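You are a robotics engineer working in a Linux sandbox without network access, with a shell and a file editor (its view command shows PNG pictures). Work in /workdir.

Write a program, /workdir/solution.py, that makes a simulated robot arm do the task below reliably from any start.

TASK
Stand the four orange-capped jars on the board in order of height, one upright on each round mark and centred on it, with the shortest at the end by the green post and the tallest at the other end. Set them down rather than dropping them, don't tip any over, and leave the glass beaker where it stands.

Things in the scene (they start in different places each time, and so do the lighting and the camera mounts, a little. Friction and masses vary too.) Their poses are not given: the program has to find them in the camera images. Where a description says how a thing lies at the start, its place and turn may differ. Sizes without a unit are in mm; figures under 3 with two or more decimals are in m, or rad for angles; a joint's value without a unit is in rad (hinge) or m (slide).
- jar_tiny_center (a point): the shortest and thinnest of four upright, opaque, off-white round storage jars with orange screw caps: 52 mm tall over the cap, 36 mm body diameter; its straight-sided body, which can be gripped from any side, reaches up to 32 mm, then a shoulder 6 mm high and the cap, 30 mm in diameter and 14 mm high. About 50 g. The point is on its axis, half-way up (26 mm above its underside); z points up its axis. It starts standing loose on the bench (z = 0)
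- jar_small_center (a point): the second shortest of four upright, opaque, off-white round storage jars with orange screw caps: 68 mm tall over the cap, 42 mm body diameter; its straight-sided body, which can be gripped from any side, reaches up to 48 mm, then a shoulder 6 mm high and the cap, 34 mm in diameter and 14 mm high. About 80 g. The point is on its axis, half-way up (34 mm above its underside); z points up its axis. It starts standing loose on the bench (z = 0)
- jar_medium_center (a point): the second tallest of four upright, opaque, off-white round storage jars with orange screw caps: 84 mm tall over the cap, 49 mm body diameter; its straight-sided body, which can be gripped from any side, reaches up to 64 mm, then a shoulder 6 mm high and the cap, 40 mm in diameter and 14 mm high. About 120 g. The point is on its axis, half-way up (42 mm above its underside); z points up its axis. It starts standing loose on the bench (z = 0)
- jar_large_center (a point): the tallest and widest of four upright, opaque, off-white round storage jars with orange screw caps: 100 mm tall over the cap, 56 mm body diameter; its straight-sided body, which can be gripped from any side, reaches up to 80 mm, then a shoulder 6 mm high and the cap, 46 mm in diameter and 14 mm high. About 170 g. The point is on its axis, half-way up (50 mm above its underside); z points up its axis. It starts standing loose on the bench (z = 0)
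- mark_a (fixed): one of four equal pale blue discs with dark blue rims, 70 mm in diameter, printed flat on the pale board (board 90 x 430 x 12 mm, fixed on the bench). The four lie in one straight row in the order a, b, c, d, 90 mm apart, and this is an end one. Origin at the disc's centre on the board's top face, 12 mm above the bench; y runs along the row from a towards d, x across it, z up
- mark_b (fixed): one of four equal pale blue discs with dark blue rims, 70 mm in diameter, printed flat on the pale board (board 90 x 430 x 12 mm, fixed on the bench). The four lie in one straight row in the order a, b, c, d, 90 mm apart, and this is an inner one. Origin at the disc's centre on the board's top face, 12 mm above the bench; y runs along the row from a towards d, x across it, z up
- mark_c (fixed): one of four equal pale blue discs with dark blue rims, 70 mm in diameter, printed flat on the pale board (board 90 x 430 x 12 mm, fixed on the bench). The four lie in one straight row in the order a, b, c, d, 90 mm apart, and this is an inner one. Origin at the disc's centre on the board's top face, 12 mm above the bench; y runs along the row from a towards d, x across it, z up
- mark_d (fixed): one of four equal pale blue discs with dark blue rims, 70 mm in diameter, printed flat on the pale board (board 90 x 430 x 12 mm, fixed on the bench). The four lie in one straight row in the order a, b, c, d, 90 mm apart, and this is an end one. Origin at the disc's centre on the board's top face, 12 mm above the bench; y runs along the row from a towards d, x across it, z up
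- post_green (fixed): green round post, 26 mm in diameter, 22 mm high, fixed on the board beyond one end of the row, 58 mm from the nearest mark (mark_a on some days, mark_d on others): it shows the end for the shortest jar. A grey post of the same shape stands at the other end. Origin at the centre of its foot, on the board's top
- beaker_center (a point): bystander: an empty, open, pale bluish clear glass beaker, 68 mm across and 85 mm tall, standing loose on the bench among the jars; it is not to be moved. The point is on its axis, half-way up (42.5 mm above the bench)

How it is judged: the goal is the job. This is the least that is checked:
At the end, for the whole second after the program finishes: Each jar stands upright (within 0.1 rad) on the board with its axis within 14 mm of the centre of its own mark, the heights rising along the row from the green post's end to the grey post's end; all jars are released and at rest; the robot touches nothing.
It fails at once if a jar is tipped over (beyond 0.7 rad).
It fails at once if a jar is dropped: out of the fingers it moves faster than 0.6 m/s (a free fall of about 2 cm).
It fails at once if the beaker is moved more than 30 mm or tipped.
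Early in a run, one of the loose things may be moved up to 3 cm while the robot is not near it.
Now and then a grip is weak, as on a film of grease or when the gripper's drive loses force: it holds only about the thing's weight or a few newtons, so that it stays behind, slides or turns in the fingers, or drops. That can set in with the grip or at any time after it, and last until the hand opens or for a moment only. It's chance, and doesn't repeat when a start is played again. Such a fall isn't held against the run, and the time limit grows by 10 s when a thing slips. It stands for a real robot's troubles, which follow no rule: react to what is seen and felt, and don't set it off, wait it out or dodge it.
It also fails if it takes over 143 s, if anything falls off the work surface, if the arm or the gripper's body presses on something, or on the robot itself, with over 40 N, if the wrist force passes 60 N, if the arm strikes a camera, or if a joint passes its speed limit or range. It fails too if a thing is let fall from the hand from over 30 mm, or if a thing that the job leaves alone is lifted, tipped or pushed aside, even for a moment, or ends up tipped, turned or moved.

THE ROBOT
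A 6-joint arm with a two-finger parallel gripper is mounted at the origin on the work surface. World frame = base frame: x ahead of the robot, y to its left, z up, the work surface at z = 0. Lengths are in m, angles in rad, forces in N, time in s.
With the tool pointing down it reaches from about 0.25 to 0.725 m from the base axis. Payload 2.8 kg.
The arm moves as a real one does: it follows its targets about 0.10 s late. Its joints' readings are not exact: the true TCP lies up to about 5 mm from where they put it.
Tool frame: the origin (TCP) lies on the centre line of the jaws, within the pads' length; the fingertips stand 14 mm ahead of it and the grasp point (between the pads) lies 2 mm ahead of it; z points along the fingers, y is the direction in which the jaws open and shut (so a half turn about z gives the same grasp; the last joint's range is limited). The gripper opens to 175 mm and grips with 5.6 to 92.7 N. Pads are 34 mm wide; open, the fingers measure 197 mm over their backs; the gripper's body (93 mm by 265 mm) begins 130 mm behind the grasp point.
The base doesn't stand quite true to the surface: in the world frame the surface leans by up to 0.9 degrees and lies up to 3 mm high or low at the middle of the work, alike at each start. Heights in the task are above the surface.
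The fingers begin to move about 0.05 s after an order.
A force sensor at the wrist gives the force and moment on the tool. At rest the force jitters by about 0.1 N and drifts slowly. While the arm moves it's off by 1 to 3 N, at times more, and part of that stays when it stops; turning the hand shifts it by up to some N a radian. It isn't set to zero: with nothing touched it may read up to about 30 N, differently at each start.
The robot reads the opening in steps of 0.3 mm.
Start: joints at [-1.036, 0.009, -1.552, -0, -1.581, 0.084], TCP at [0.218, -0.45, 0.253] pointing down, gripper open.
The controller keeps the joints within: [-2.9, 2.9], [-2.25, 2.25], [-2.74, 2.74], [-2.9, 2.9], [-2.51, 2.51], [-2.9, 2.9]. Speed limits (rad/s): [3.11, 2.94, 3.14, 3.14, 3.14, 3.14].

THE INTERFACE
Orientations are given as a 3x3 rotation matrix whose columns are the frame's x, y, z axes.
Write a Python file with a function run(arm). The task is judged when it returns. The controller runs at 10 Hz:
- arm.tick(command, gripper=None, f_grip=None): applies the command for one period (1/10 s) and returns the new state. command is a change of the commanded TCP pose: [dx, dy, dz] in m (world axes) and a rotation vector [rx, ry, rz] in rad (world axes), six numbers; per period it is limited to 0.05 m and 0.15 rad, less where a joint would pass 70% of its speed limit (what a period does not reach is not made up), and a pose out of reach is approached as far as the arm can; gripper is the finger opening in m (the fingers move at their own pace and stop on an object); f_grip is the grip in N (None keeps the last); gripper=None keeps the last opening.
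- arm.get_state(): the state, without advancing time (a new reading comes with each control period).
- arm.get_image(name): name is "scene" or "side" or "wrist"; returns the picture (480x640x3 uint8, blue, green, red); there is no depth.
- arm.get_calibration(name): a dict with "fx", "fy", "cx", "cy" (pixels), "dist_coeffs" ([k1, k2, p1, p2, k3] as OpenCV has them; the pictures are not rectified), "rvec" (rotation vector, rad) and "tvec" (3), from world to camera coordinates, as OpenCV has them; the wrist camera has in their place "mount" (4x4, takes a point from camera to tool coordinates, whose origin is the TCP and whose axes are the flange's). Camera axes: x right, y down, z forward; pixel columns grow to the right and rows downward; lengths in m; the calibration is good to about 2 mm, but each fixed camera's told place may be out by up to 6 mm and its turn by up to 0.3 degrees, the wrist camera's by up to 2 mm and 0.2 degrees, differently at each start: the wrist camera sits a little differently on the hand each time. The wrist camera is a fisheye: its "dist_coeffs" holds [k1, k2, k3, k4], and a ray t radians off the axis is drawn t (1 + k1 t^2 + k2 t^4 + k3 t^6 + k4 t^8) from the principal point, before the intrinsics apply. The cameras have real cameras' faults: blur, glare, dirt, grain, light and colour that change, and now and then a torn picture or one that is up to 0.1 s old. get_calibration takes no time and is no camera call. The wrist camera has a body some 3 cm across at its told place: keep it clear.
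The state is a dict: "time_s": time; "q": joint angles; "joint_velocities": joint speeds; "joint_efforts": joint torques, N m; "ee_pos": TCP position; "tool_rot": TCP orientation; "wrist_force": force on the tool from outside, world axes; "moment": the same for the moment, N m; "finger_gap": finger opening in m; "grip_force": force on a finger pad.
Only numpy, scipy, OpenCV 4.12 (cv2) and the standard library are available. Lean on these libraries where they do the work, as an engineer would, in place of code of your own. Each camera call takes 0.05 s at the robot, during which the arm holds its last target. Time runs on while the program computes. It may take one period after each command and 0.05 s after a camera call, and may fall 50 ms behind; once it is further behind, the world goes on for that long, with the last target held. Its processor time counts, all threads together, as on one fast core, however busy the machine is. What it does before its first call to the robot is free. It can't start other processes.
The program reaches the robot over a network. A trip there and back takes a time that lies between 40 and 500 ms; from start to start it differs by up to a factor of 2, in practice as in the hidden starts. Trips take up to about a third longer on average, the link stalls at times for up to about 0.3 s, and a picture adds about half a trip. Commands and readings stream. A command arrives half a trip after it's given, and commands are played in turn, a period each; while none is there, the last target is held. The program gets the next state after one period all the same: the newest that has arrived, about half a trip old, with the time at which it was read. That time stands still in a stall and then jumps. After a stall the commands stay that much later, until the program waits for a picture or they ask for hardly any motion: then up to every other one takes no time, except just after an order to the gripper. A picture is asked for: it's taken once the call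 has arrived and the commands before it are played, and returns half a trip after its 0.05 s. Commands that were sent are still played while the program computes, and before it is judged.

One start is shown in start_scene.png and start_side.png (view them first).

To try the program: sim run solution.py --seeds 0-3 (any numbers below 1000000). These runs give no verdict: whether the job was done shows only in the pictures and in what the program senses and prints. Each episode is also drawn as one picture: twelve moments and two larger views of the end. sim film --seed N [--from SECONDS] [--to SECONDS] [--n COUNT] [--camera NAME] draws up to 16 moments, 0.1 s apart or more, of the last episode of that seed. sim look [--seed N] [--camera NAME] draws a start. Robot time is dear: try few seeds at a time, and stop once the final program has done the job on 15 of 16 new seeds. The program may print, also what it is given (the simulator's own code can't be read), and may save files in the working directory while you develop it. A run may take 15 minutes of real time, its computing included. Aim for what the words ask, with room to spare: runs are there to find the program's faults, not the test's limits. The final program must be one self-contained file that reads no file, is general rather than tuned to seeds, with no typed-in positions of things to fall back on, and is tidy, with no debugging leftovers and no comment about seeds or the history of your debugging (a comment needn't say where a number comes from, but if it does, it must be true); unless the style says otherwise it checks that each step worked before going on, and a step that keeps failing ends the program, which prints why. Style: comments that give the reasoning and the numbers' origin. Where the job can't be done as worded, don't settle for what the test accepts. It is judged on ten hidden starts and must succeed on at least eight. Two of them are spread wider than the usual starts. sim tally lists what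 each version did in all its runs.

View /workdir/start_scene.png

View /workdir/start_side.png

```bash
cd /workdir; ls -la; sim --help; sim run --help; sim look --help; sim film --help; nproc; python3 -V
```

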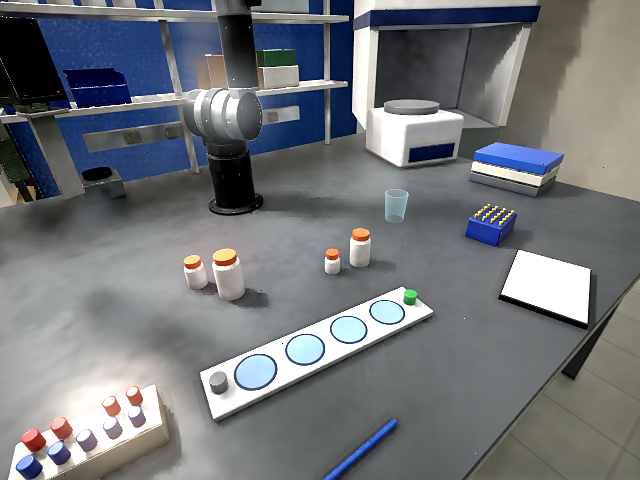

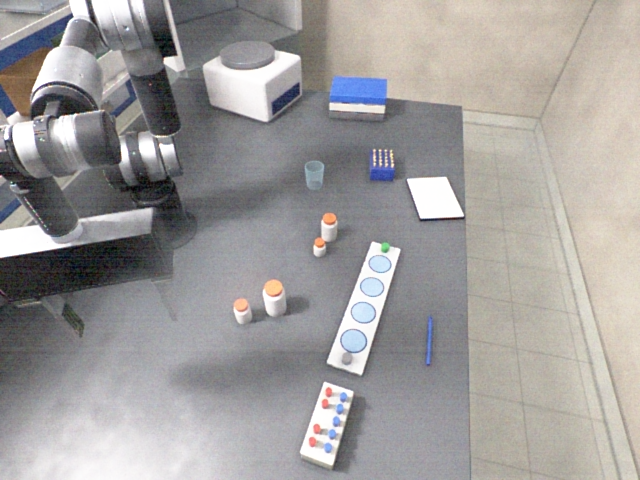

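```text
total 812
drwxr-xr-x  3 agent agent   4096 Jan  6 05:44 .
drwxr-xr-x 23 root  root    4096 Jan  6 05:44 ..
drwxr-xr-x  2 agent agent   4096 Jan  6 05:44 pics
-rw-r--r--  1 agent agent 352675 Jan  1  1970 start_scene.png
-rw-r--r--  1 agent agent 462822 Jan  1  1970 start_side.png
usage: sim [-h] {run,look,film,tally} ...

positional arguments:
  {run,look,film,tally}

options:
  -h, --help            show this help message and exit
usage: sim run [-h] [--seeds SEEDS] [--film] program

positional arguments:
  program

options:
  -h, --help     show this help message and exit
  --seeds SEEDS
  --film
usage: sim look [-h] [--seed SEED] [--camera CAMERA]

options:
  -h, --help       show this help message and exit
  --seed SEED
  --camera CAMERA
usage: sim film [-h] [--seed SEED] [--from START] [--to STOP] [--n N]
                [--camera CAMERA]

options:
  -h, --help       show this help message and exit
  --seed SEED
  --from START
  --to STOP
  --n N
  --camera CAMERA
4
Python 3.13.15
```

```bash
cd /workdir; for s in 1 2 3 4 5 6; do sim look --seed $s; done; sim look --seed 1 --camera wrist; ls pics; sim tally
```

```text
picture: /workdir/pics/look_1.png
picture: /workdir/pics/look_2.png
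picture: /workdir/pics/look_3.png
picture: /workdir/pics/look_4.png
picture: /workdir/pics/look_5.png
picture: /workdir/pics/look_6.png
picture: /workdir/pics/look_7.png
look_1.png
look_2.png
look_3.png
look_4.png
look_5.png
look_6.png
look_7.png
no runs yet
```

```bash
cd /workdir; python3 -c "
import cv2,numpy as np
I=[cv2.imread(f'pics/look_{i}.png') for i in range(1,8)]
print([i.shape for i in I])
cv2.imwrite('m.png',np.vstack([np.hstack(I[:3]),np.hstack(I[3:6])]))"
```

View /workdir/m.png

View /workdir/pics/look_7.png

```text
[(480, 640, 3), (480, 640, 3), (480, 640, 3), (480, 640, 3), (480, 640, 3), (480, 640, 3), (480, 640, 3)]
```

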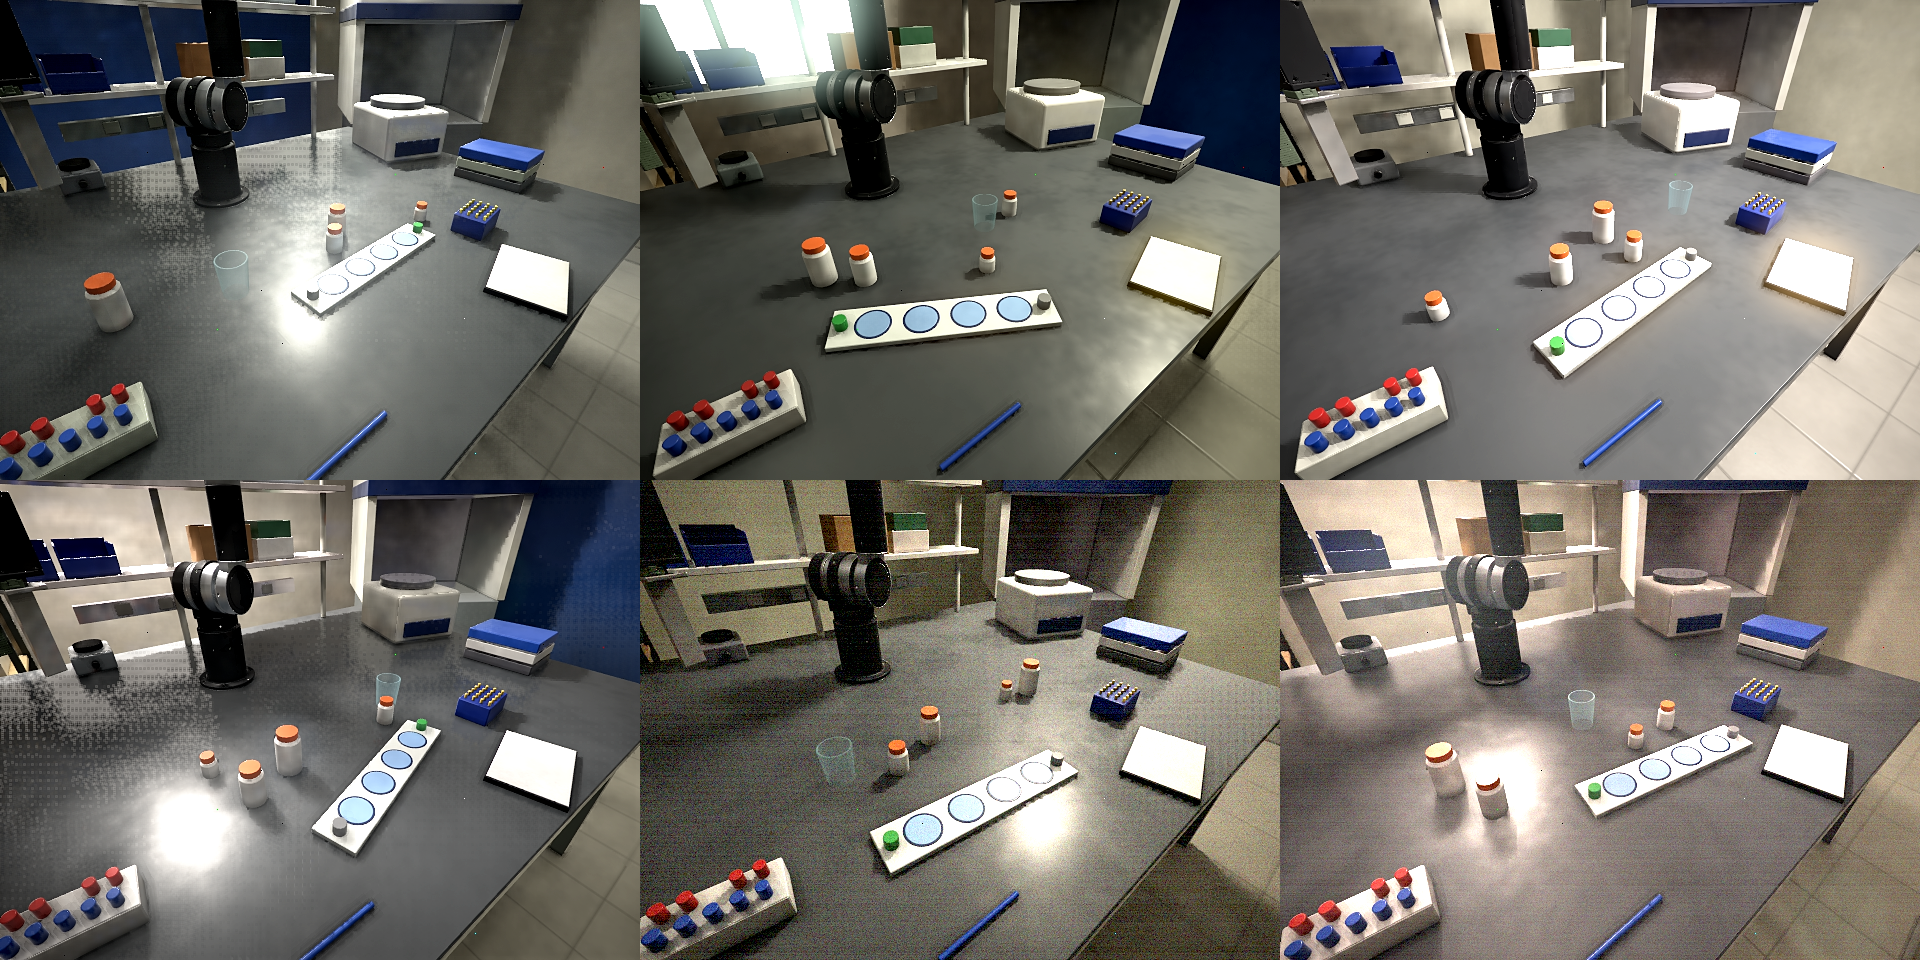

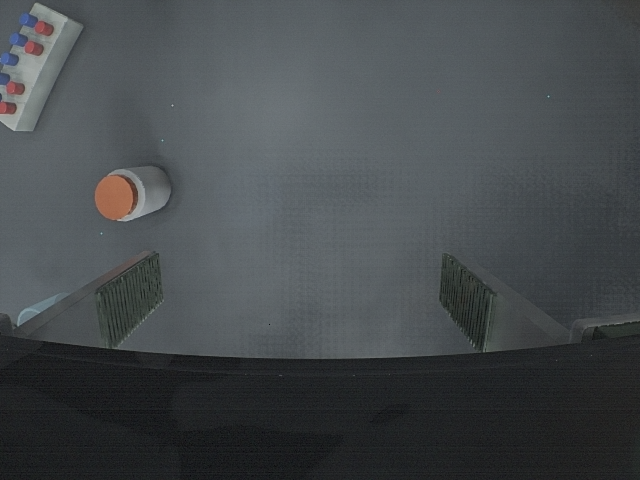

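```bash
cd /workdir; mkdir -p data; cat > probe.py <<'E'
import numpy as np, cv2, pickle, time
np.set_printoptions(precision=4, suppress=True)
def run(arm):
    print(arm.get_state())
    for n in ("scene","side","wrist"): print(n, arm.get_calibration(n))
    for n in ("scene","side","wrist"):
        arm.get_image(n); print(arm.get_state()["time_s"])
    for i in range(12):
        s=arm.tick([0,0,0.01 if i<4 else 0,0,0,0],0.06); print(s["time_s"],s["ee_pos"],s["finger_gap"],s["wrist_force"])
E
sim run probe.py --seeds 1
```

```text
seed 1: ran (3.16 s)
  peaks (forces smoothed over 0.04 s; joint_speed as a share of its limit): {'wrist_N': 1.85, 'joint_speed': 0.08}
  printed:
    {'time_s': 0.0, 'q': array([-1.0364,  0.0089, -1.553 ,  0.0001, -1.5809,  0.0836]), 'joint_velocities': array([-0.0007,  0.0007, -0.0031, -0.0001,  0.0041,  0.003 ]), 'joint_efforts': array([  0.0399, -26.0119,  25.661 ,  -1.5485,   0.0088,   0.0187]), 'ee_pos': array([ 0.2177, -0.4497,  0.2519]), 'tool_rot': array([[ 0.4357, -0.9001, -0.0005],
           [-0.9001, -0.4357,  0.0011],
           [-0.0012, -0.    , -1.    ]]), 'wrist_force': array([ 1.3731, -8.4566, -3.8744]), 'moment': array([0.0295, 0.0092, 0.0027]), 'grip_force': 0.0, 'finger_gap': 0.17494400000000002}
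    scene {'fx': 329.51111111111106, 'fy': 329.51111111111106, 'cx': 319.5, 'cy': 239.5, 'dist_coeffs': array([-0.0091,  0.0116,  0.    ,  0.    ,  0.    ]), 'rvec': array([ 1.9585,  0.9423, -0.5137]), 'tvec': array([-0.3307, -0.1512,  1.1065])}
    side {'fx': 393.66, 'fy': 392.64, 'cx': 311.07, 'cy': 241.75, 'dist_coeffs': array([-0.0514,  0.0538, -0.0002,  0.0007, -0.0175]), 'rvec': array([ 2.3932,  0.2517, -0.1207]), 'tvec': array([-0.495 , -0.0188,  1.2583])}
    wrist {'fx': 419.3, 'fy': 419.0, 'cx': 319.5, 'cy': 239.5, 'dist_coeffs': array([-0.012,  0.   ,  0.   ,  0.   ]), 'mount': array([[-0.0006, -0.9793, -0.2025,  0.0734],
           [ 1.    , -0.0008,  0.0008,  0.0121],
           [-0.001 , -0.2025,  0.9793, -0.2284],
           [ 0.    ,  0.    ,  0.    ,  1.    ]])}
    0.15
    0.35
    0.55
    0.6583 [ 0.2177 -0.4497  0.2519] 0.17494400000000002 [ 1.4401 -8.4761 -3.9396]
    0.75 [ 0.2177 -0.4497  0.2525] 0.170684 [ 1.7295 -8.367  -7.1732]
    0.85 [ 0.2175 -0.4495  0.261 ] 0.14966800000000002 [ 0.6717 -8.6808 -5.0793]
    0.95 [ 0.218  -0.4503  0.2728] 0.12467600000000001 [ 1.6303 -8.3993 -3.6928]
    1.0583 [ 0.218  -0.4503  0.2842] 0.09741200000000001 [ 0.2975 -8.8702 -3.2482]
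    1.1583 [ 0.2182 -0.4507  0.2923] 0.072136 [ 0.7335 -8.9048 -2.9354]
    1.25 [ 0.2182 -0.4506  0.2933] 0.061628 [ 1.4235 -8.2892 -4.3022]
    1.35 [ 0.2181 -0.4504  0.2931] 0.060208000000000005 [ 1.4156 -8.434  -3.9509]
    1.45 [ 0.2181 -0.4504  0.293 ] 0.059924000000000005 [ 1.4894 -8.3143 -3.9259]
    1.55 [ 0.2181 -0.4503  0.293 ] 0.059924000000000005 [ 1.4959 -8.4081 -3.7485]
    1.65 [ 0.2181 -0.4503  0.293 ] 0.059924000000000005 [ 1.3981 -8.3063 -3.8057]
    1.75 [ 0.2181 -0.4503  0.293 ] 0.059924000000000005 [ 1.398  -8.3879 -3.7902]
seed 1 drawn, picture: /workdir/pics/film_1_1.png
1 run
```

```bash
cd /workdir; python3 -c "
import cv2,numpy as np
for r,t in (([ 1.9585,  0.9423, -0.5137],[-0.3307, -0.1512,  1.1065]),([ 2.3932,  0.2517, -0.1207],[-0.495 , -0.0188,  1.2583])):
    R=cv2.Rodrigues(np.array(r))[0]; print(-R.T@t, R[2])
"
cat > probe.py <<'E'
import numpy as np, cv2, pickle, time, os
from scipy.spatial.transform import Rotation as Ro
np.set_printoptions(precision=4, suppress=True)
def down(y): return np.array([[np.cos(y),np.sin(y),0],[np.sin(y),-np.cos(y),0],[0,0,-1]])
def run(arm):
    D={'cal':{n:arm.get_calibration(n) for n in ("scene","side","wrist")},'im':[]}
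    def snap(n,k=1):
        for _ in range(k):
            im=arm.get_image(n); D['im'].append((n,im,arm.get_state()))
    def go(p,yaw,T,g=None):
        s=arm.get_state(); d=np.r_[np.array(p)-s['ee_pos'],Ro.from_matrix(down(yaw)@s['tool_rot'].T).as_rotvec()]
        n=int(T*10); u=np.linspace(0,1,n+1); u=(1-np.cos(np.pi*u))/2
        for du in np.diff(u): arm.tick(d*du,g)
        for _ in range(5): s=arm.tick(np.zeros(6))
        print(s['time_s'],s['ee_pos']-p,s['q'],s['wrist_force'])
    snap('scene',2);snap('side',2)
    go([0.40,-0.17,0.30],0,1.8); snap('wrist',2)
    go([0.40,0.17,0.30],0,1.6); snap('wrist',2)
    go([0.50,0.0,0.20],0,1.2); snap('wrist',2)
    k=len([f for f in os.listdir('data') if f.startswith('s')])
    pickle.dump(D,open(f'data/s{k}_{abs(D["cal"]["scene"]["tvec"][0]):.4f}.pkl','wb'))
E
sim run probe.py --seeds 1-6; ls data
```

```text
[ 0.99889239 -0.38356944  0.4600594 ] [-0.65847394  0.53470576 -0.52962424]
[ 0.68323206 -0.73149327  0.90929031] [-0.15659667  0.65485686 -0.73935105]
seed 1: ran (9.42 s)
  peaks (forces smoothed over 0.04 s; joint_speed as a share of its limit): {'wrist_N': 1.73, 'joint_speed': 0.27}
  printed:
    3.05 [-0.     -0.0003  0.0006] [-0.3064 -0.1705 -1.6236  0.0001 -1.6873 -0.3065] [ 3.5271 -2.5588 -3.9522]
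    5.5667 [-0.0003 -0.0002  0.0002] [ 0.498  -0.1708 -1.6246  0.0001 -1.6876  0.4982] [ 3.9032 -2.4103 -3.4964]
    7.675 [-0.0001 -0.     -0.0002] [ 0.0835  0.0152 -1.6521  0.0001 -1.4748  0.0836] [ 3.5582 -2.5029 -3.8271]
seed 2: ran (9.27 s)
  peaks (forces smoothed over 0.04 s; joint_speed as a share of its limit): {'wrist_N': 1.73, 'joint_speed': 0.27}
  printed:
    2.9917 [ 0.     -0.0003  0.0006] [-0.3064 -0.1705 -1.6235  0.0001 -1.6873 -0.3065] [ -0.4531  -1.2499 -12.7533]
    5.475 [-0.0003 -0.0002  0.0002] [ 0.498  -0.1707 -1.6246  0.0001 -1.6876  0.4982] [ -0.624   -1.2419 -12.8232]
    7.55 [-0.0001 -0.     -0.0002] [ 0.0835  0.0152 -1.6521  0.0001 -1.4748  0.0836] [ -0.6     -0.9431 -12.8116]
seed 3: ran (10.02 s)
  peaks (forces smoothed over 0.04 s; joint_speed as a share of its limit): {'wrist_N': 3.56, 'joint_speed': 0.27}
  printed:
    3.2417 [-0.     -0.0003  0.0006] [-0.3064 -0.1706 -1.6237  0.0001 -1.6873 -0.3065] [2.3737 0.0002 0.0348]
    5.8583 [-0.0004 -0.0002  0.0002] [ 0.498  -0.1708 -1.6247  0.0001 -1.6877  0.4982] [2.3618 0.1151 0.1595]
    8.0667 [-0.0001 -0.0001 -0.0004] [ 0.0834  0.0157 -1.652   0.0001 -1.4748  0.0836] [2.3771 0.3135 0.1921]
seed 4: ran (9.47 s)
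  peaks (forces smoothed over 0.04 s; joint_speed as a share of its limit): {'wrist_N': 4.41, 'joint_speed': 0.27}
  printed:
    3.0583 [-0.     -0.0003  0.0006] [-0.3064 -0.1705 -1.6235  0.0001 -1.6873 -0.3065] [-6.1511 -2.7049 -3.1487]
    5.55 [-0.0005 -0.0009 -0.0001] [ 0.4968 -0.1706 -1.6251  0.0001 -1.6884  0.4981] [-6.1001 -2.6574 -3.2539]
    7.725 [-0.0001  0.0004 -0.0002] [ 0.0843  0.015  -1.6522  0.0001 -1.4747  0.0835] [-6.2024 -2.526  -3.2144]
seed 5: ran (10.04 s)
  peaks (forces smoothed over 0.04 s; joint_speed as a share of its limit): {'wrist_N': 1.73, 'joint_speed': 0.27}
  printed:
    3.2667 [-0.     -0.0003  0.0006] [-0.3064 -0.1706 -1.6237  0.0001 -1.6873 -0.3065] [ -0.3893 -13.4855  -2.0097]
    5.9417 [-0.0004 -0.0002  0.0002] [ 0.498  -0.1708 -1.6247  0.0001 -1.6877  0.4982] [ -0.3908 -13.5441  -2.1238]
    8.1583 [-0.0001  0.     -0.0002] [ 0.0836  0.0151 -1.6521  0.0001 -1.4748  0.0836] [ -0.2806 -13.3412  -2.0595]
seed 6: ran (9.23 s)
  peaks (forces smoothed over 0.04 s; joint_speed as a share of its limit): {'wrist_N': 2.61, 'joint_speed': 0.27}
  printed:
    2.95 [-0.0003 -0.0003  0.0005] [-0.3067 -0.1708 -1.6241  0.0001 -1.6874 -0.3065] [-10.4105  10.9176   1.1741]
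    5.4917 [-0.0003  0.      0.0002] [ 0.4983 -0.1704 -1.6243  0.0001 -1.6875  0.498 ] [-10.2722  10.8044   1.5943]
    7.5417 [-0.0001 -0.0001 -0.0002] [ 0.0833  0.0153 -1.652   0.0001 -1.4747  0.0836] [-10.2244  11.0451   1.4378]
seed 1 drawn, picture: /workdir/pics/film_7_1.png
seed 2 drawn, picture: /workdir/pics/film_7_2.png
seed 3 drawn, picture: /workdir/pics/film_7_3.png
seed 4 drawn, picture: /workdir/pics/film_7_4.png
seed 5 drawn, picture: /workdir/pics/film_7_5.png
seed 6 drawn, picture: /workdir/pics/film_7_6.png
6 run
s0_0.3006.pkl
s1_0.3064.pkl
s2_0.3113.pkl
s3_0.3307.pkl
s4_0.3248.pkl
s5_0.3273.pkl
```

```bash
cd /workdir; cat > mont.py <<'E'
import cv2,numpy as np,pickle,glob
F=sorted(glob.glob('data/s*.pkl'))
for k in range(2):
    rows=[]
    for f in F[3*k:3*k+3]:
        D=pickle.load(open(f,'rb'))
        rows.append(np.hstack([D['im'][i][1] for i in (2,4,6,8)]))
    cv2.imwrite(f'm{k}.png',np.vstack(rows))
E
python3 mont.py
```

View /workdir/m0.png

View /workdir/m1.png

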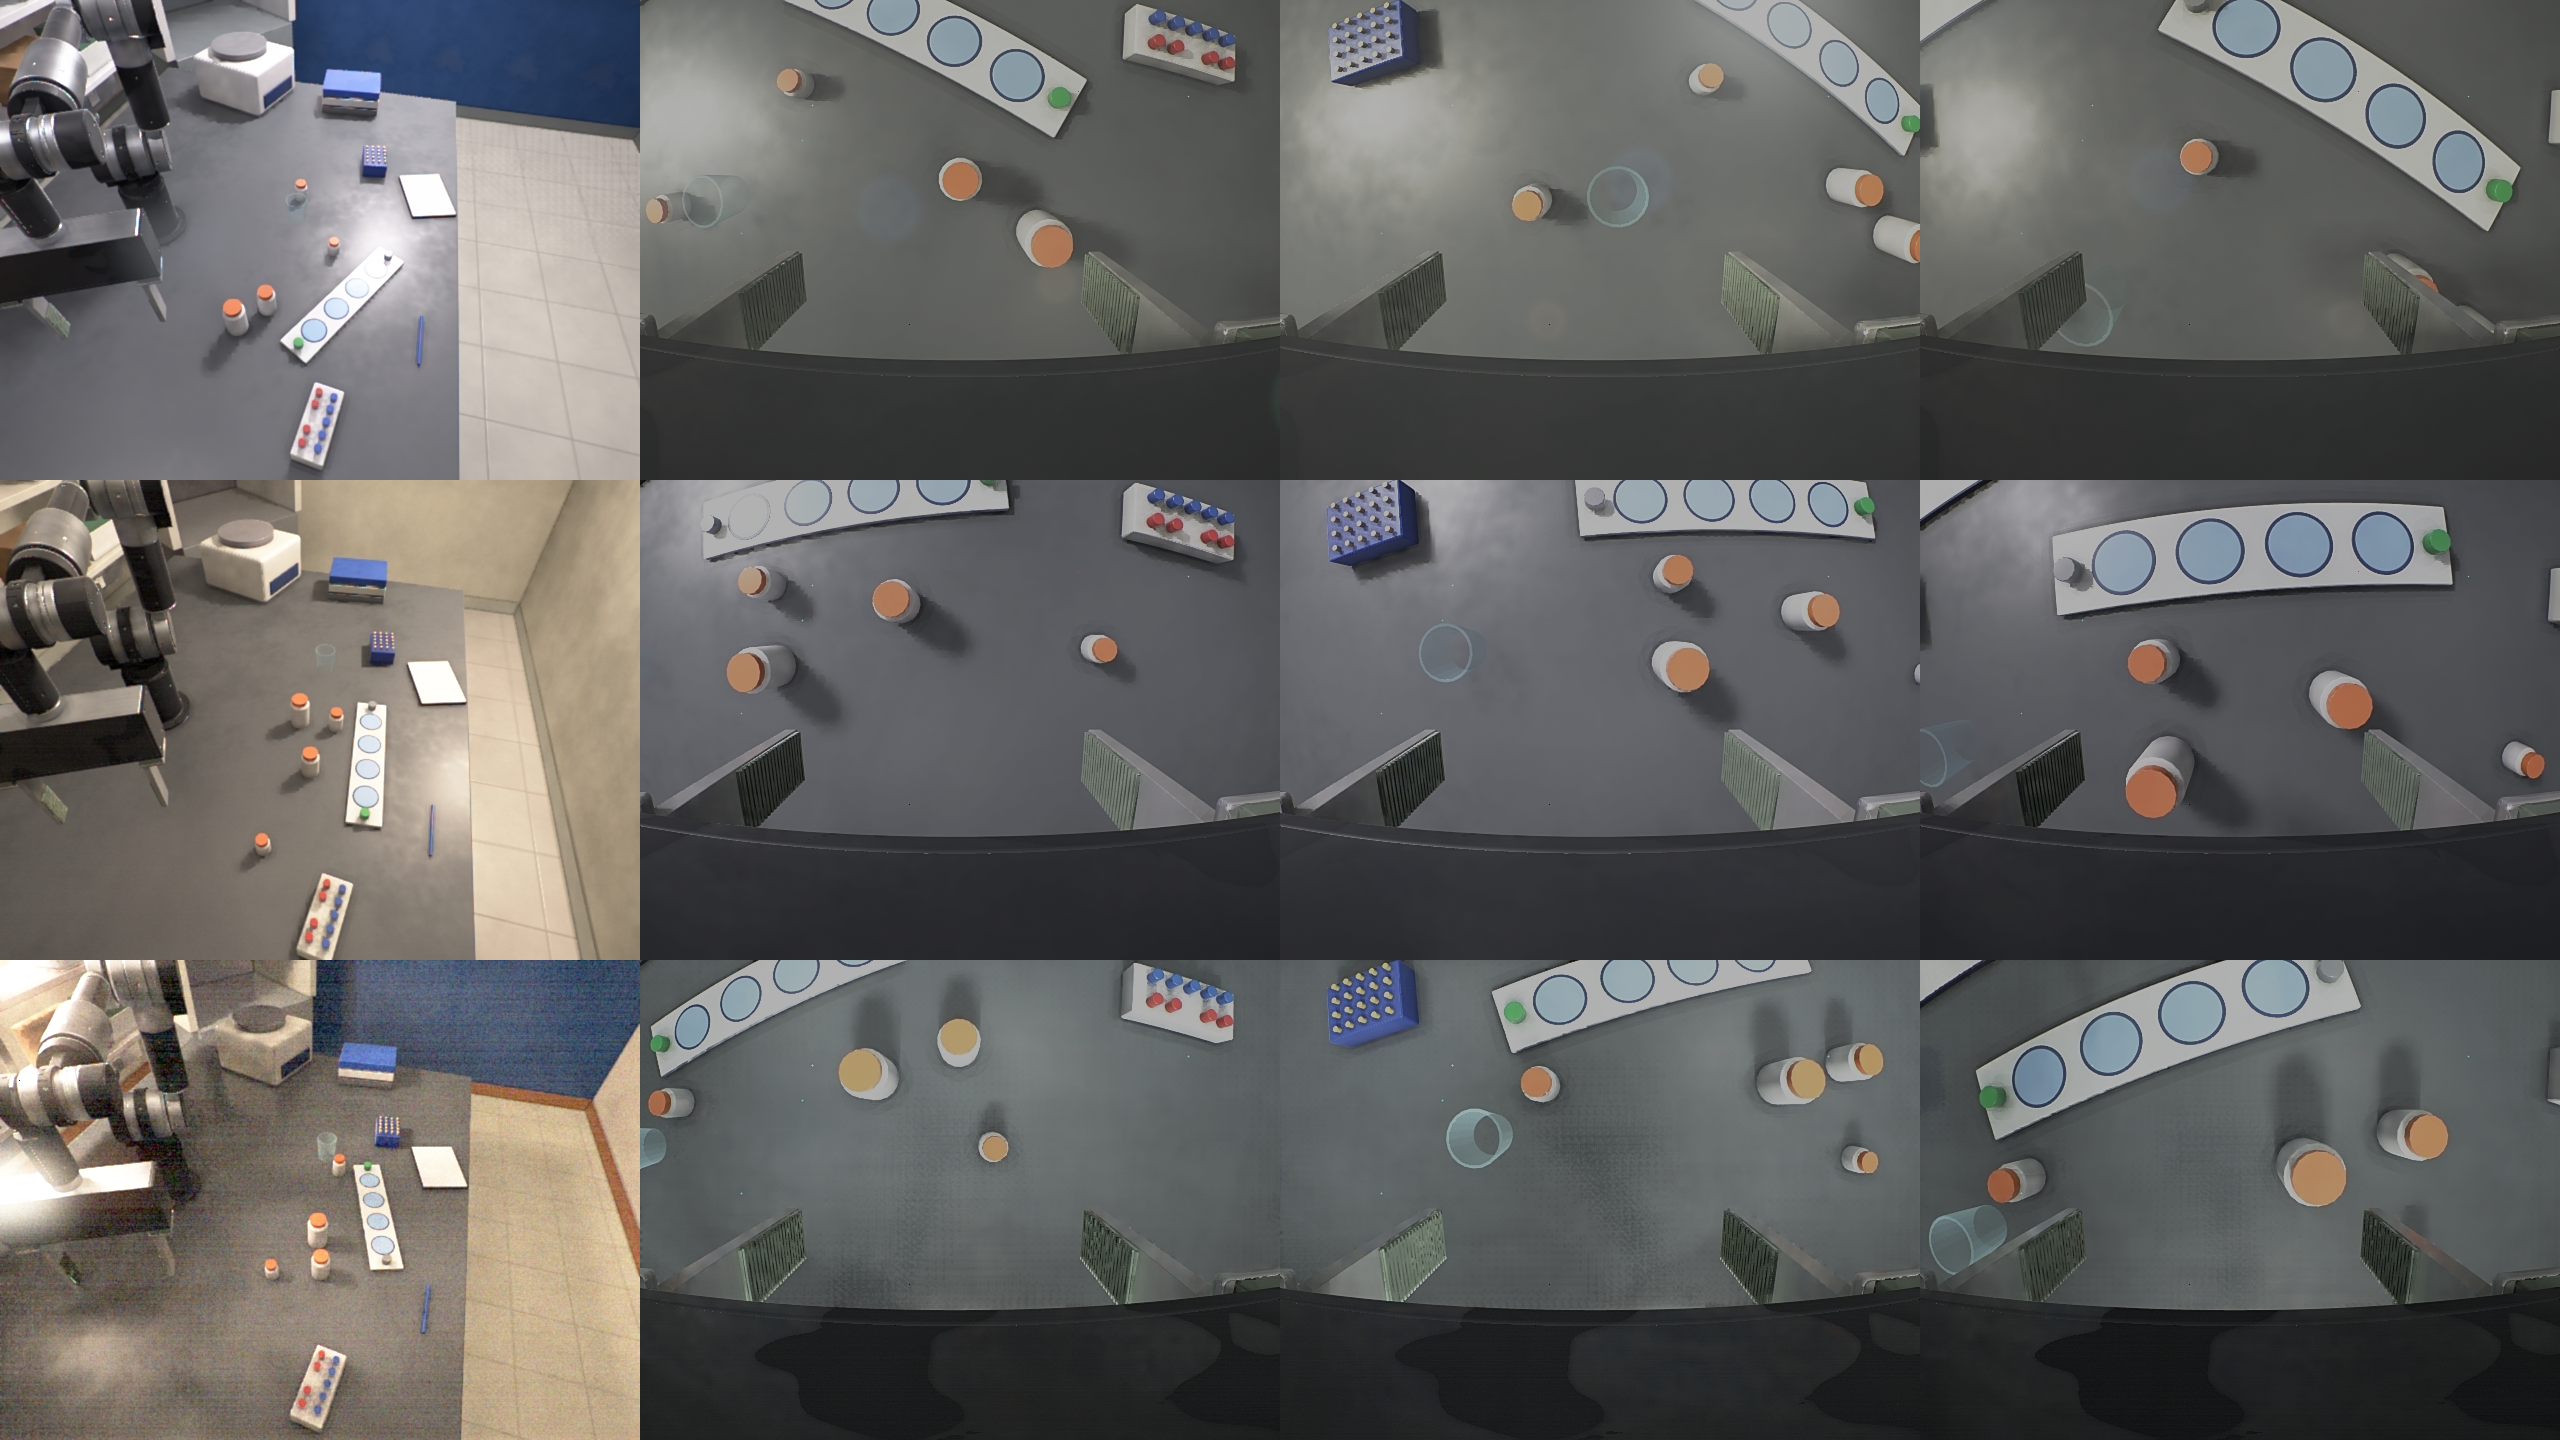

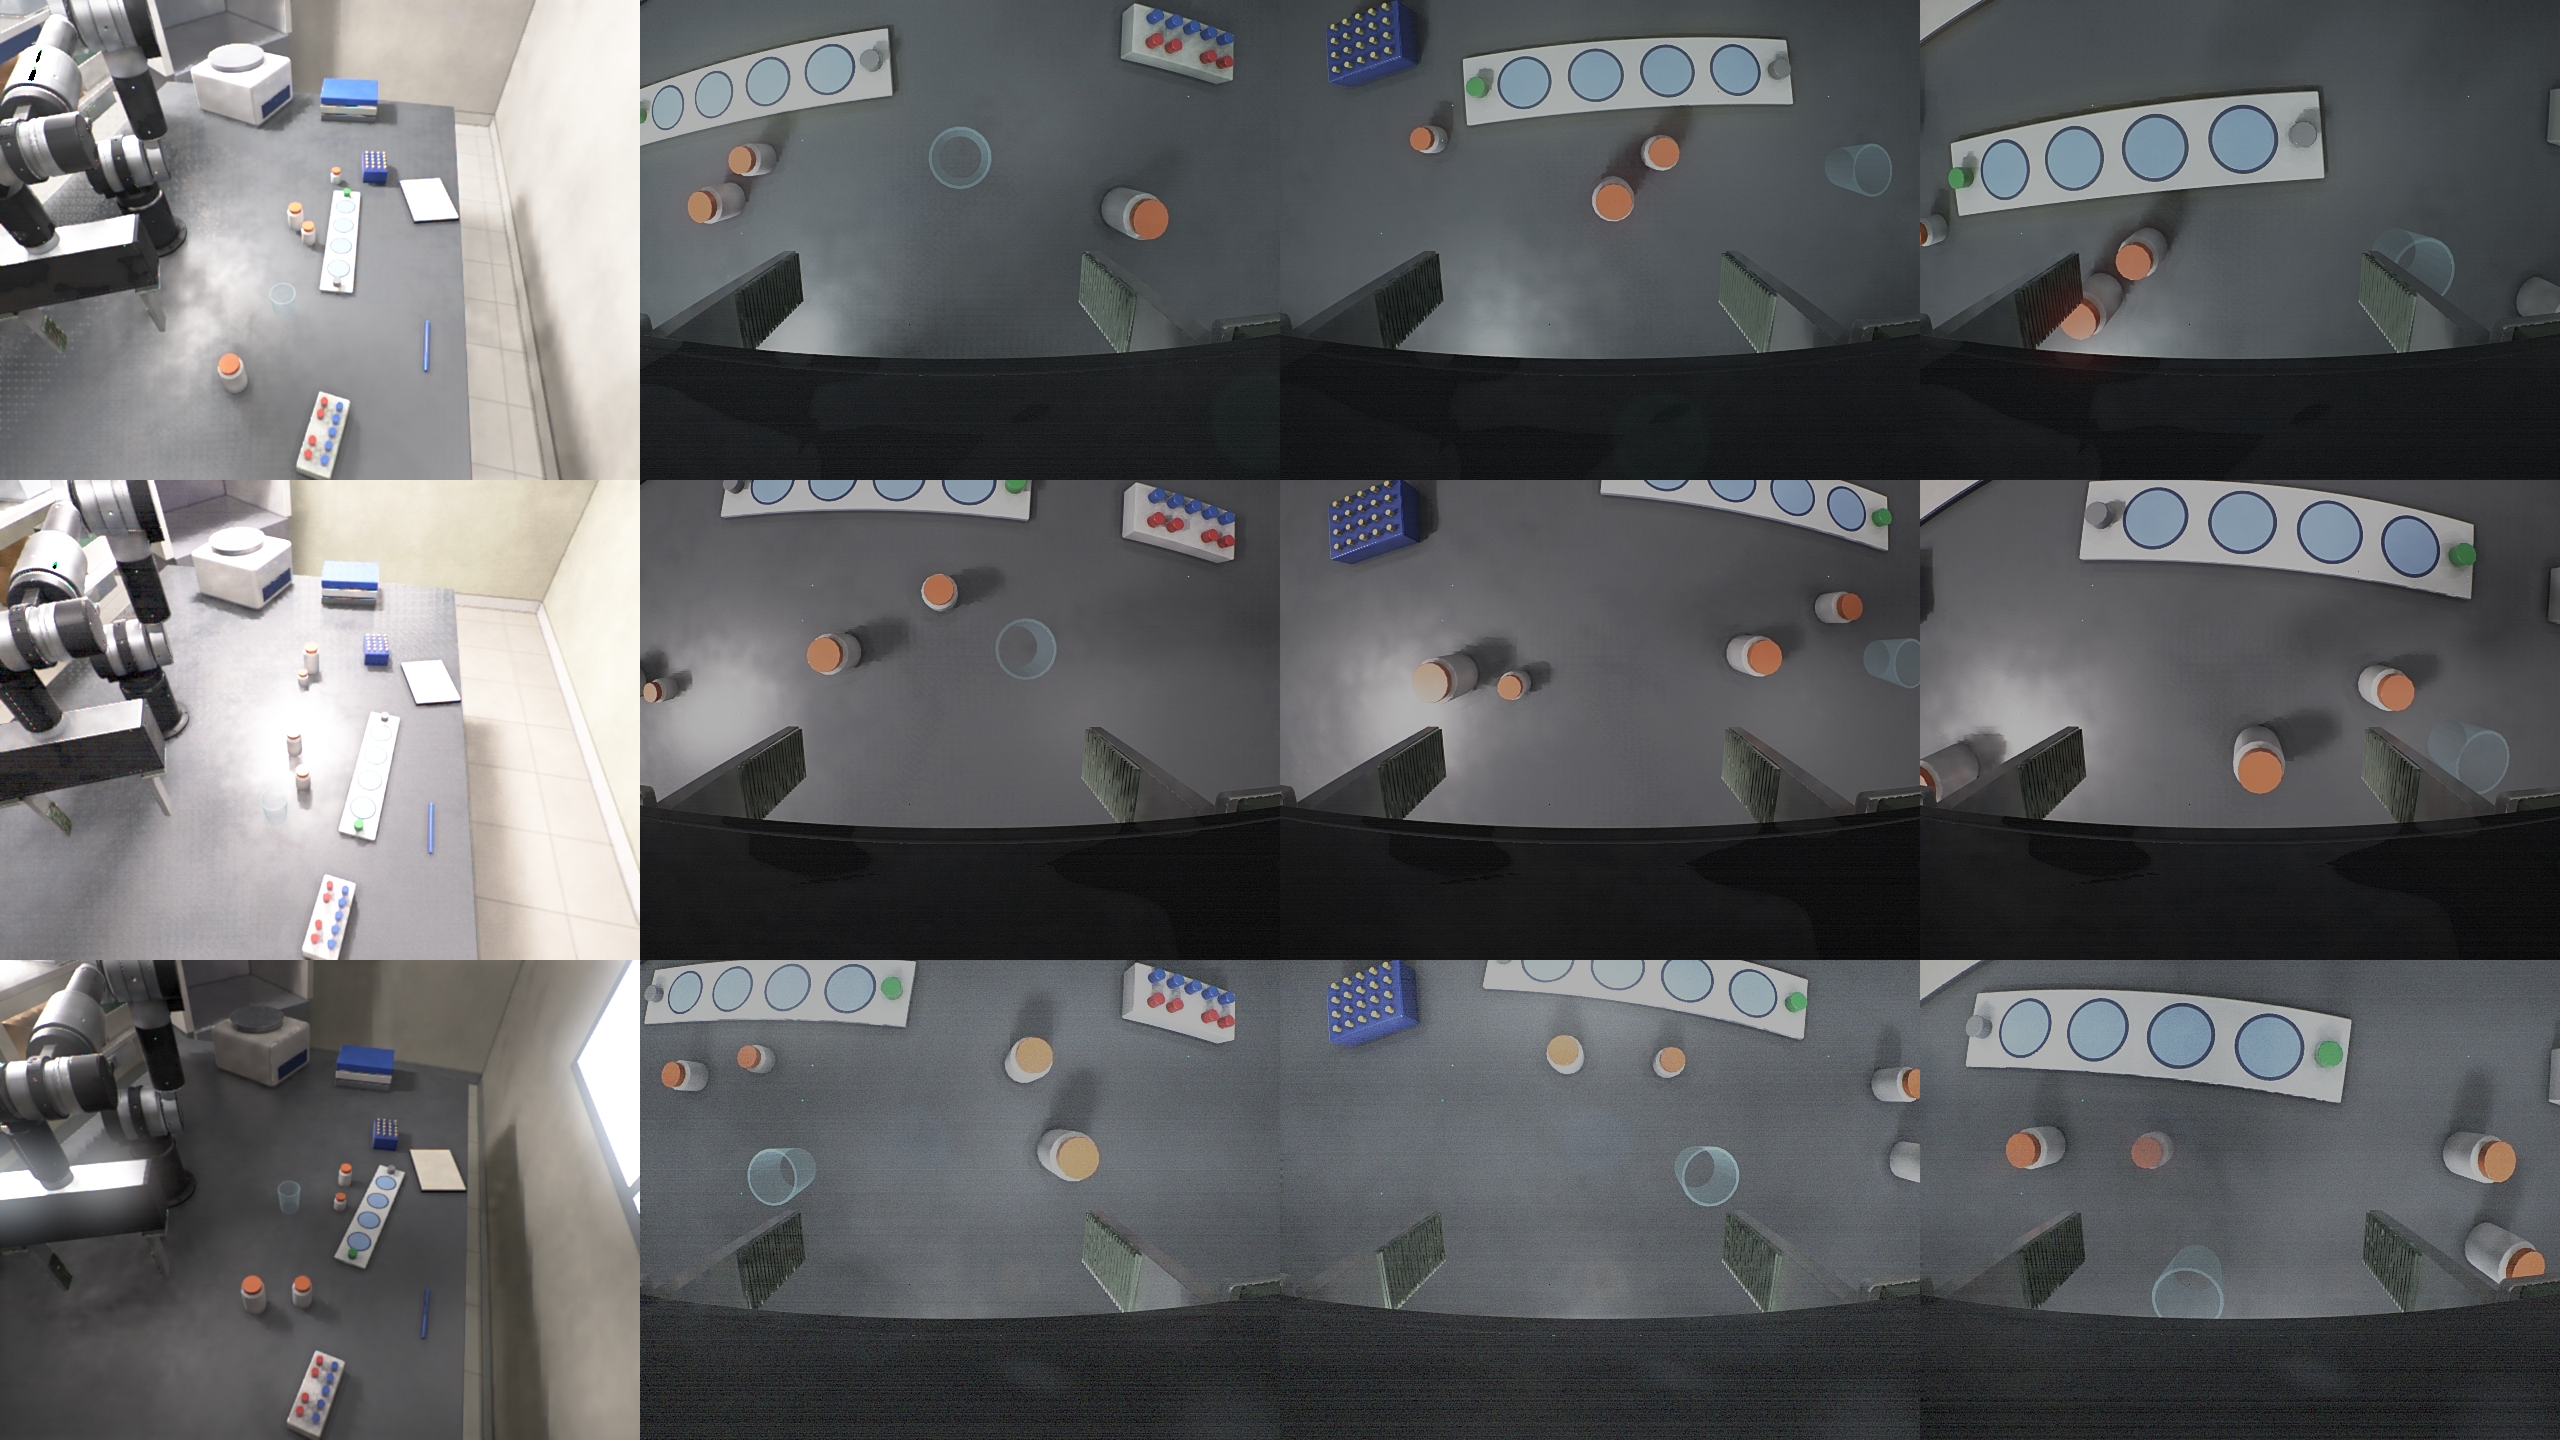

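```bash
cd /workdir; cat > vis.py <<'E'
from collections import namedtuple
import cv2
import numpy as np
from scipy.optimize import least_squares
cv2.setNumThreads(1)
Jar = namedtuple("Jar", "name height radius body_top cap_radius")
JARS = (Jar("tiny", 0.052, 0.018, 0.032, 0.015), Jar("small", 0.068, 0.021, 0.048, 0.017),
        Jar("medium", 0.084, 0.0245, 0.064, 0.020), Jar("large", 0.100, 0.028, 0.080, 0.023))
CAP_HEIGHT=0.014
class View:
    def __init__(self, image, state, cal):
        self.image = image
        self.K = np.array([[cal["fx"], 0, cal["cx"]], [0, cal["fy"], cal["cy"]], [0, 0, 1.0]])
        self.D = np.asarray(cal["dist_coeffs"], float)
        mount = np.asarray(cal["mount"])
        self.R = state["tool_rot"] @ mount[:3, :3]
        self.eye = state["ee_pos"] + state["tool_rot"] @ mount[:3, 3]
        self.clear = np.zeros(image.shape[:2], np.uint8)
        self.clear[3:350, 3:-3] = 1
        for side in (-1, 1):
            box = np.array([[x, side * (state["finger_gap"] / 2 + y), z]
                            for x in (-0.019, 0.019) for y in (-0.001, 0.013) for z in (0.016, -0.05, -0.13)])
            px = cv2.fisheye.projectPoints(((box - mount[:3, 3]) @ mount[:3, :3])[None], np.zeros(3), np.zeros(3), self.K, self.D)[0]
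            cv2.fillConvexPoly(self.clear, cv2.convexHull(px[0].astype(np.int32)), 0)
    def slopes(self, px):
        n = cv2.fisheye.undistortPoints(np.asarray(px, float).reshape(1, -1, 2), self.K, self.D)[0]
        rays = np.c_[n, np.ones(len(n))] @ self.R.T
        return rays[:, :2] / -rays[:, 2:]
    def plan(self, channel, z, corner, size, step):
        f = (self.eye[2] - z) / step
        c = (self.eye[:2] - corner) / step
        P = np.array([[f, 0, c[0]], [0, -f, c[1]], [0, 0, 1]])
        mx, my = cv2.fisheye.initUndistortRectifyMap(self.K, self.D, np.diag([1.0, -1, -1]) @ self.R, P, size, cv2.CV_32FC1)
        return cv2.remap(channel, mx, my, cv2.INTER_LINEAR, borderMode=cv2.BORDER_REPLICATE), cv2.remap(self.clear, mx, my, cv2.INTER_NEAREST)

def caps(view):
    b, g, r = cv2.split(cv2.GaussianBlur(view.image, (0, 0), 0.8).astype(np.float32))
    warm = (r - b) / (r + b + 20)
    mask = ((warm > 0.13) & (g - b > 0.15 * (r - b)) & (r > g)).astype(np.uint8)
    mask = cv2.morphologyEx(mask, cv2.MORPH_OPEN, np.ones((3, 3)))
    n, lab, st, _ = cv2.connectedComponentsWithStats(mask)
    out=[]
    free=cv2.erode(view.clear,np.ones((3,3)))
    for i in range(1,n):
        x,y,w,h,a=st[i]
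        if a<150: continue
        win=np.s_[max(y-5,0):y+h+5,max(x-5,0):x+w+5]
        d=(r-b)[win]; blob=lab[win]==i
        m=((d>0.5*np.percentile(d[blob],40))&(cv2.dilate(blob.astype(np.uint8),np.ones((5,5)))>0)).astype(np.uint8)
        c=max(cv2.findContours(m,cv2.RETR_EXTERNAL,cv2.CHAIN_APPROX_NONE,offset=(win[1].start,win[0].start))[0],key=len)[:,0]
        ok=free[c[:,1],c[:,0]]>0
        if ok.mean()<0.6: continue
        u=view.slopes(c[ok])
        k=CAP_HEIGHT/(view.eye[2]-0.065)
        def res(p):
            t=np.clip((u@p[:2])/(p[:2]@p[:2]+1e-9),1-k,1)
            return (np.linalg.norm(u-t[:,None]*p[:2],axis=1)-t*p[2])*419+0.5
        f=least_squares(res,np.r_[u.mean(0),np.sqrt(a/np.pi)/419],loss='soft_l1',f_scale=0.7)
        out.append((f.x[:2],f.x[2],np.sqrt(np.mean(f.fun**2)),ok.mean()))
    return out
E
cat > t1.py <<'E'
from vis import *
import pickle,glob,time
np.set_printoptions(precision=1,suppress=True)
rows=[]
for f in sorted(glob.glob('data/s*.pkl')):
    D=pickle.load(open(f,'rb')); print(f)
    L=[];row=[]
    for i in (4,6,8):
        v=View(D['im'][i][1],D['im'][i][2],D['cal']['wrist'])
        t=time.time();C=caps(v);t=time.time()-t
        for u,rho,rms,fr in C:
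            e=[np.log(rho*(v.eye[2]-j.height)/j.cap_radius) for j in JARS]; k=np.argmin(np.abs(e))
            L.append((k,i,f"{(v.eye[:2]+u*(v.eye[2]-JARS[k].height))*1000} e={e[k]:.3f} rms {rms:.2f} {fr:.2f}"))
        im=v.image.copy(); im[v.clear==0,2]+=60
        if i==6:
            p,m=v.plan(v.image,0.085,np.array([0.2,-0.5]),(300,500),0.002)
            rows.append(np.hstack([im,p[:480]]))
    for l in sorted(L): print(l)
print(t)
cv2.imwrite('m.png',np.vstack(rows[:2]))
E
python3 t1.py
```

View /workdir/m.png

```text
data/s0_0.3006.pkl
(np.int64(0), 4, '[414.2 250.4] e=0.052 rms 1.35 1.00')
(np.int64(0), 4, '[572.3  25.5] e=-0.079 rms 0.64 1.00')
(np.int64(0), 6, '[570.   26.9] e=-0.066 rms 0.38 1.00')
(np.int64(0), 8, '[571.4  26.8] e=-0.061 rms 0.49 1.00')
(np.int64(1), 6, '[416.2 239.4] e=-0.021 rms 0.33 1.00')
(np.int64(2), 4, '[ 446.  -183.7] e=-0.021 rms 0.28 1.00')
(np.int64(2), 6, '[ 443.9 -182.5] e=-0.024 rms 0.44 1.00')
(np.int64(3), 4, '[ 376.6 -282.4] e=-0.029 rms 0.38 1.00')
data/s1_0.3064.pkl
(np.int64(0), 4, '[ 459.6 -356.7] e=-0.071 rms 0.39 1.00')
(np.int64(0), 8, '[ 439.6 -355.3] e=-0.079 rms 0.55 1.00')
(np.int64(1), 4, '[547.6  68.3] e=-0.061 rms 0.81 1.00')
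(np.int64(1), 6, '[547.9  70. ] e=-0.048 rms 0.34 1.00')
(np.int64(1), 8, '[548.8  70.2] e=-0.056 rms 0.45 1.00')
(np.int64(2), 4, '[ 513.2 -108.9] e=-0.056 rms 0.43 1.00')
(np.int64(2), 6, '[ 512.  -107.7] e=-0.041 rms 0.48 1.00')
(np.int64(2), 8, '[ 513.  -107.9] e=-0.053 rms 0.46 0.97')
(np.int64(3), 4, '[439.4  63.3] e=-0.061 rms 0.43 1.00')
(np.int64(3), 6, '[438.1  64.6] e=-0.050 rms 0.37 1.00')
(np.int64(3), 8, '[439.9  64.4] e=-0.063 rms 0.80 1.00')
data/s2_0.3113.pkl
(np.int64(0), 4, '[ 435.  -223.2] e=-0.084 rms 0.34 1.00')
(np.int64(0), 6, '[ 425.2 -205.8] e=-0.085 rms 0.48 1.00')
(np.int64(1), 4, '[511.  223.5] e=-0.038 rms 0.60 1.00')
(np.int64(1), 6, '[510.6 227.8] e=-0.038 rms 0.32 1.00')
(np.int64(1), 8, '[512.2 224.8] e=-0.069 rms 0.62 1.00')
(np.int64(2), 4, '[ 559.2 -181.7] e=-0.047 rms 0.35 1.00')
(np.int64(2), 6, '[ 558.1 -179.2] e=-0.043 rms 0.47 1.00')
(np.int64(2), 8, '[ 559.  -179.8] e=-0.066 rms 0.61 1.00')
(np.int64(3), 4, '[522.2 -78.2] e=-0.052 rms 0.40 1.00')
(np.int64(3), 6, '[521.5 -75.3] e=-0.039 rms 0.49 1.00')
(np.int64(3), 8, '[522.7 -76.2] e=-0.054 rms 0.54 1.00')
data/s3_0.3307.pkl
(np.int64(0), 6, '[499.2 375. ] e=-0.104 rms 0.59 1.00')
(np.int64(1), 4, '[477.  85.] e=-0.057 rms 0.64 1.00')
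(np.int64(1), 6, '[476.3  85.9] e=-0.033 rms 0.29 1.00')
(np.int64(1), 8, '[477.  86.] e=-0.059 rms 0.57 1.00')
(np.int64(2), 4, '[423.3 140.1] e=-0.058 rms 0.56 1.00')
(np.int64(2), 6, '[422.4 142.4] e=-0.046 rms 0.39 1.00')
(np.int64(2), 8, '[425.2 141. ] e=-0.031 rms 0.55 0.61')
(np.int64(3), 4, '[ 407.5 -397.8] e=-0.075 rms 0.61 1.00')
data/s4_0.3248.pkl
(np.int64(0), 4, '[415.9 259.8] e=-0.069 rms 1.93 0.82')
(np.int64(0), 6, '[412.8 263.6] e=-0.069 rms 0.40 1.00')
(np.int64(0), 8, '[421.9 359.3] e=-0.451 rms 4.39 0.68')
(np.int64(1), 4, '[ 524.1 -159.7] e=-0.031 rms 0.27 1.00')
(np.int64(1), 6, '[ 522.4 -157.7] e=-0.014 rms 0.40 1.00')
(np.int64(1), 8, '[ 523.7 -157.2] e=-0.035 rms 0.52 1.00')
(np.int64(2), 4, '[454.5 -31.8] e=-0.063 rms 0.52 1.00')
(np.int64(2), 6, '[425.5 345.9] e=-0.083 rms 4.75 1.00')
(np.int64(2), 6, '[452.7 -29.6] e=-0.043 rms 0.42 1.00')
(np.int64(2), 8, '[454.2 -30.1] e=-0.071 rms 0.61 1.00')
data/s5_0.3273.pkl
(np.int64(0), 4, '[557.1  82.6] e=-0.111 rms 0.54 1.00')
(np.int64(0), 6, '[538.9  74. ] e=-0.071 rms 0.31 1.00')
(np.int64(0), 8, '[539.2  74.6] e=-0.119 rms 0.74 1.00')
(np.int64(1), 4, '[546.6 196.8] e=-0.057 rms 0.68 1.00')
(np.int64(1), 6, '[545.9 198.5] e=-0.042 rms 0.31 1.00')
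(np.int64(1), 8, '[546.8 197.7] e=-0.071 rms 0.71 1.00')
(np.int64(2), 4, '[ 539.9 -263.1] e=-0.034 rms 0.36 1.00')
(np.int64(2), 8, '[ 427.5 -322.1] e=-0.005 rms 5.00 1.00')
(np.int64(2), 8, '[ 538.7 -262.5] e=-0.053 rms 0.86 1.00')
(np.int64(3), 4, '[ 429.6 -309.7] e=-0.042 rms 0.43 1.00')
0.02376723289489746
```

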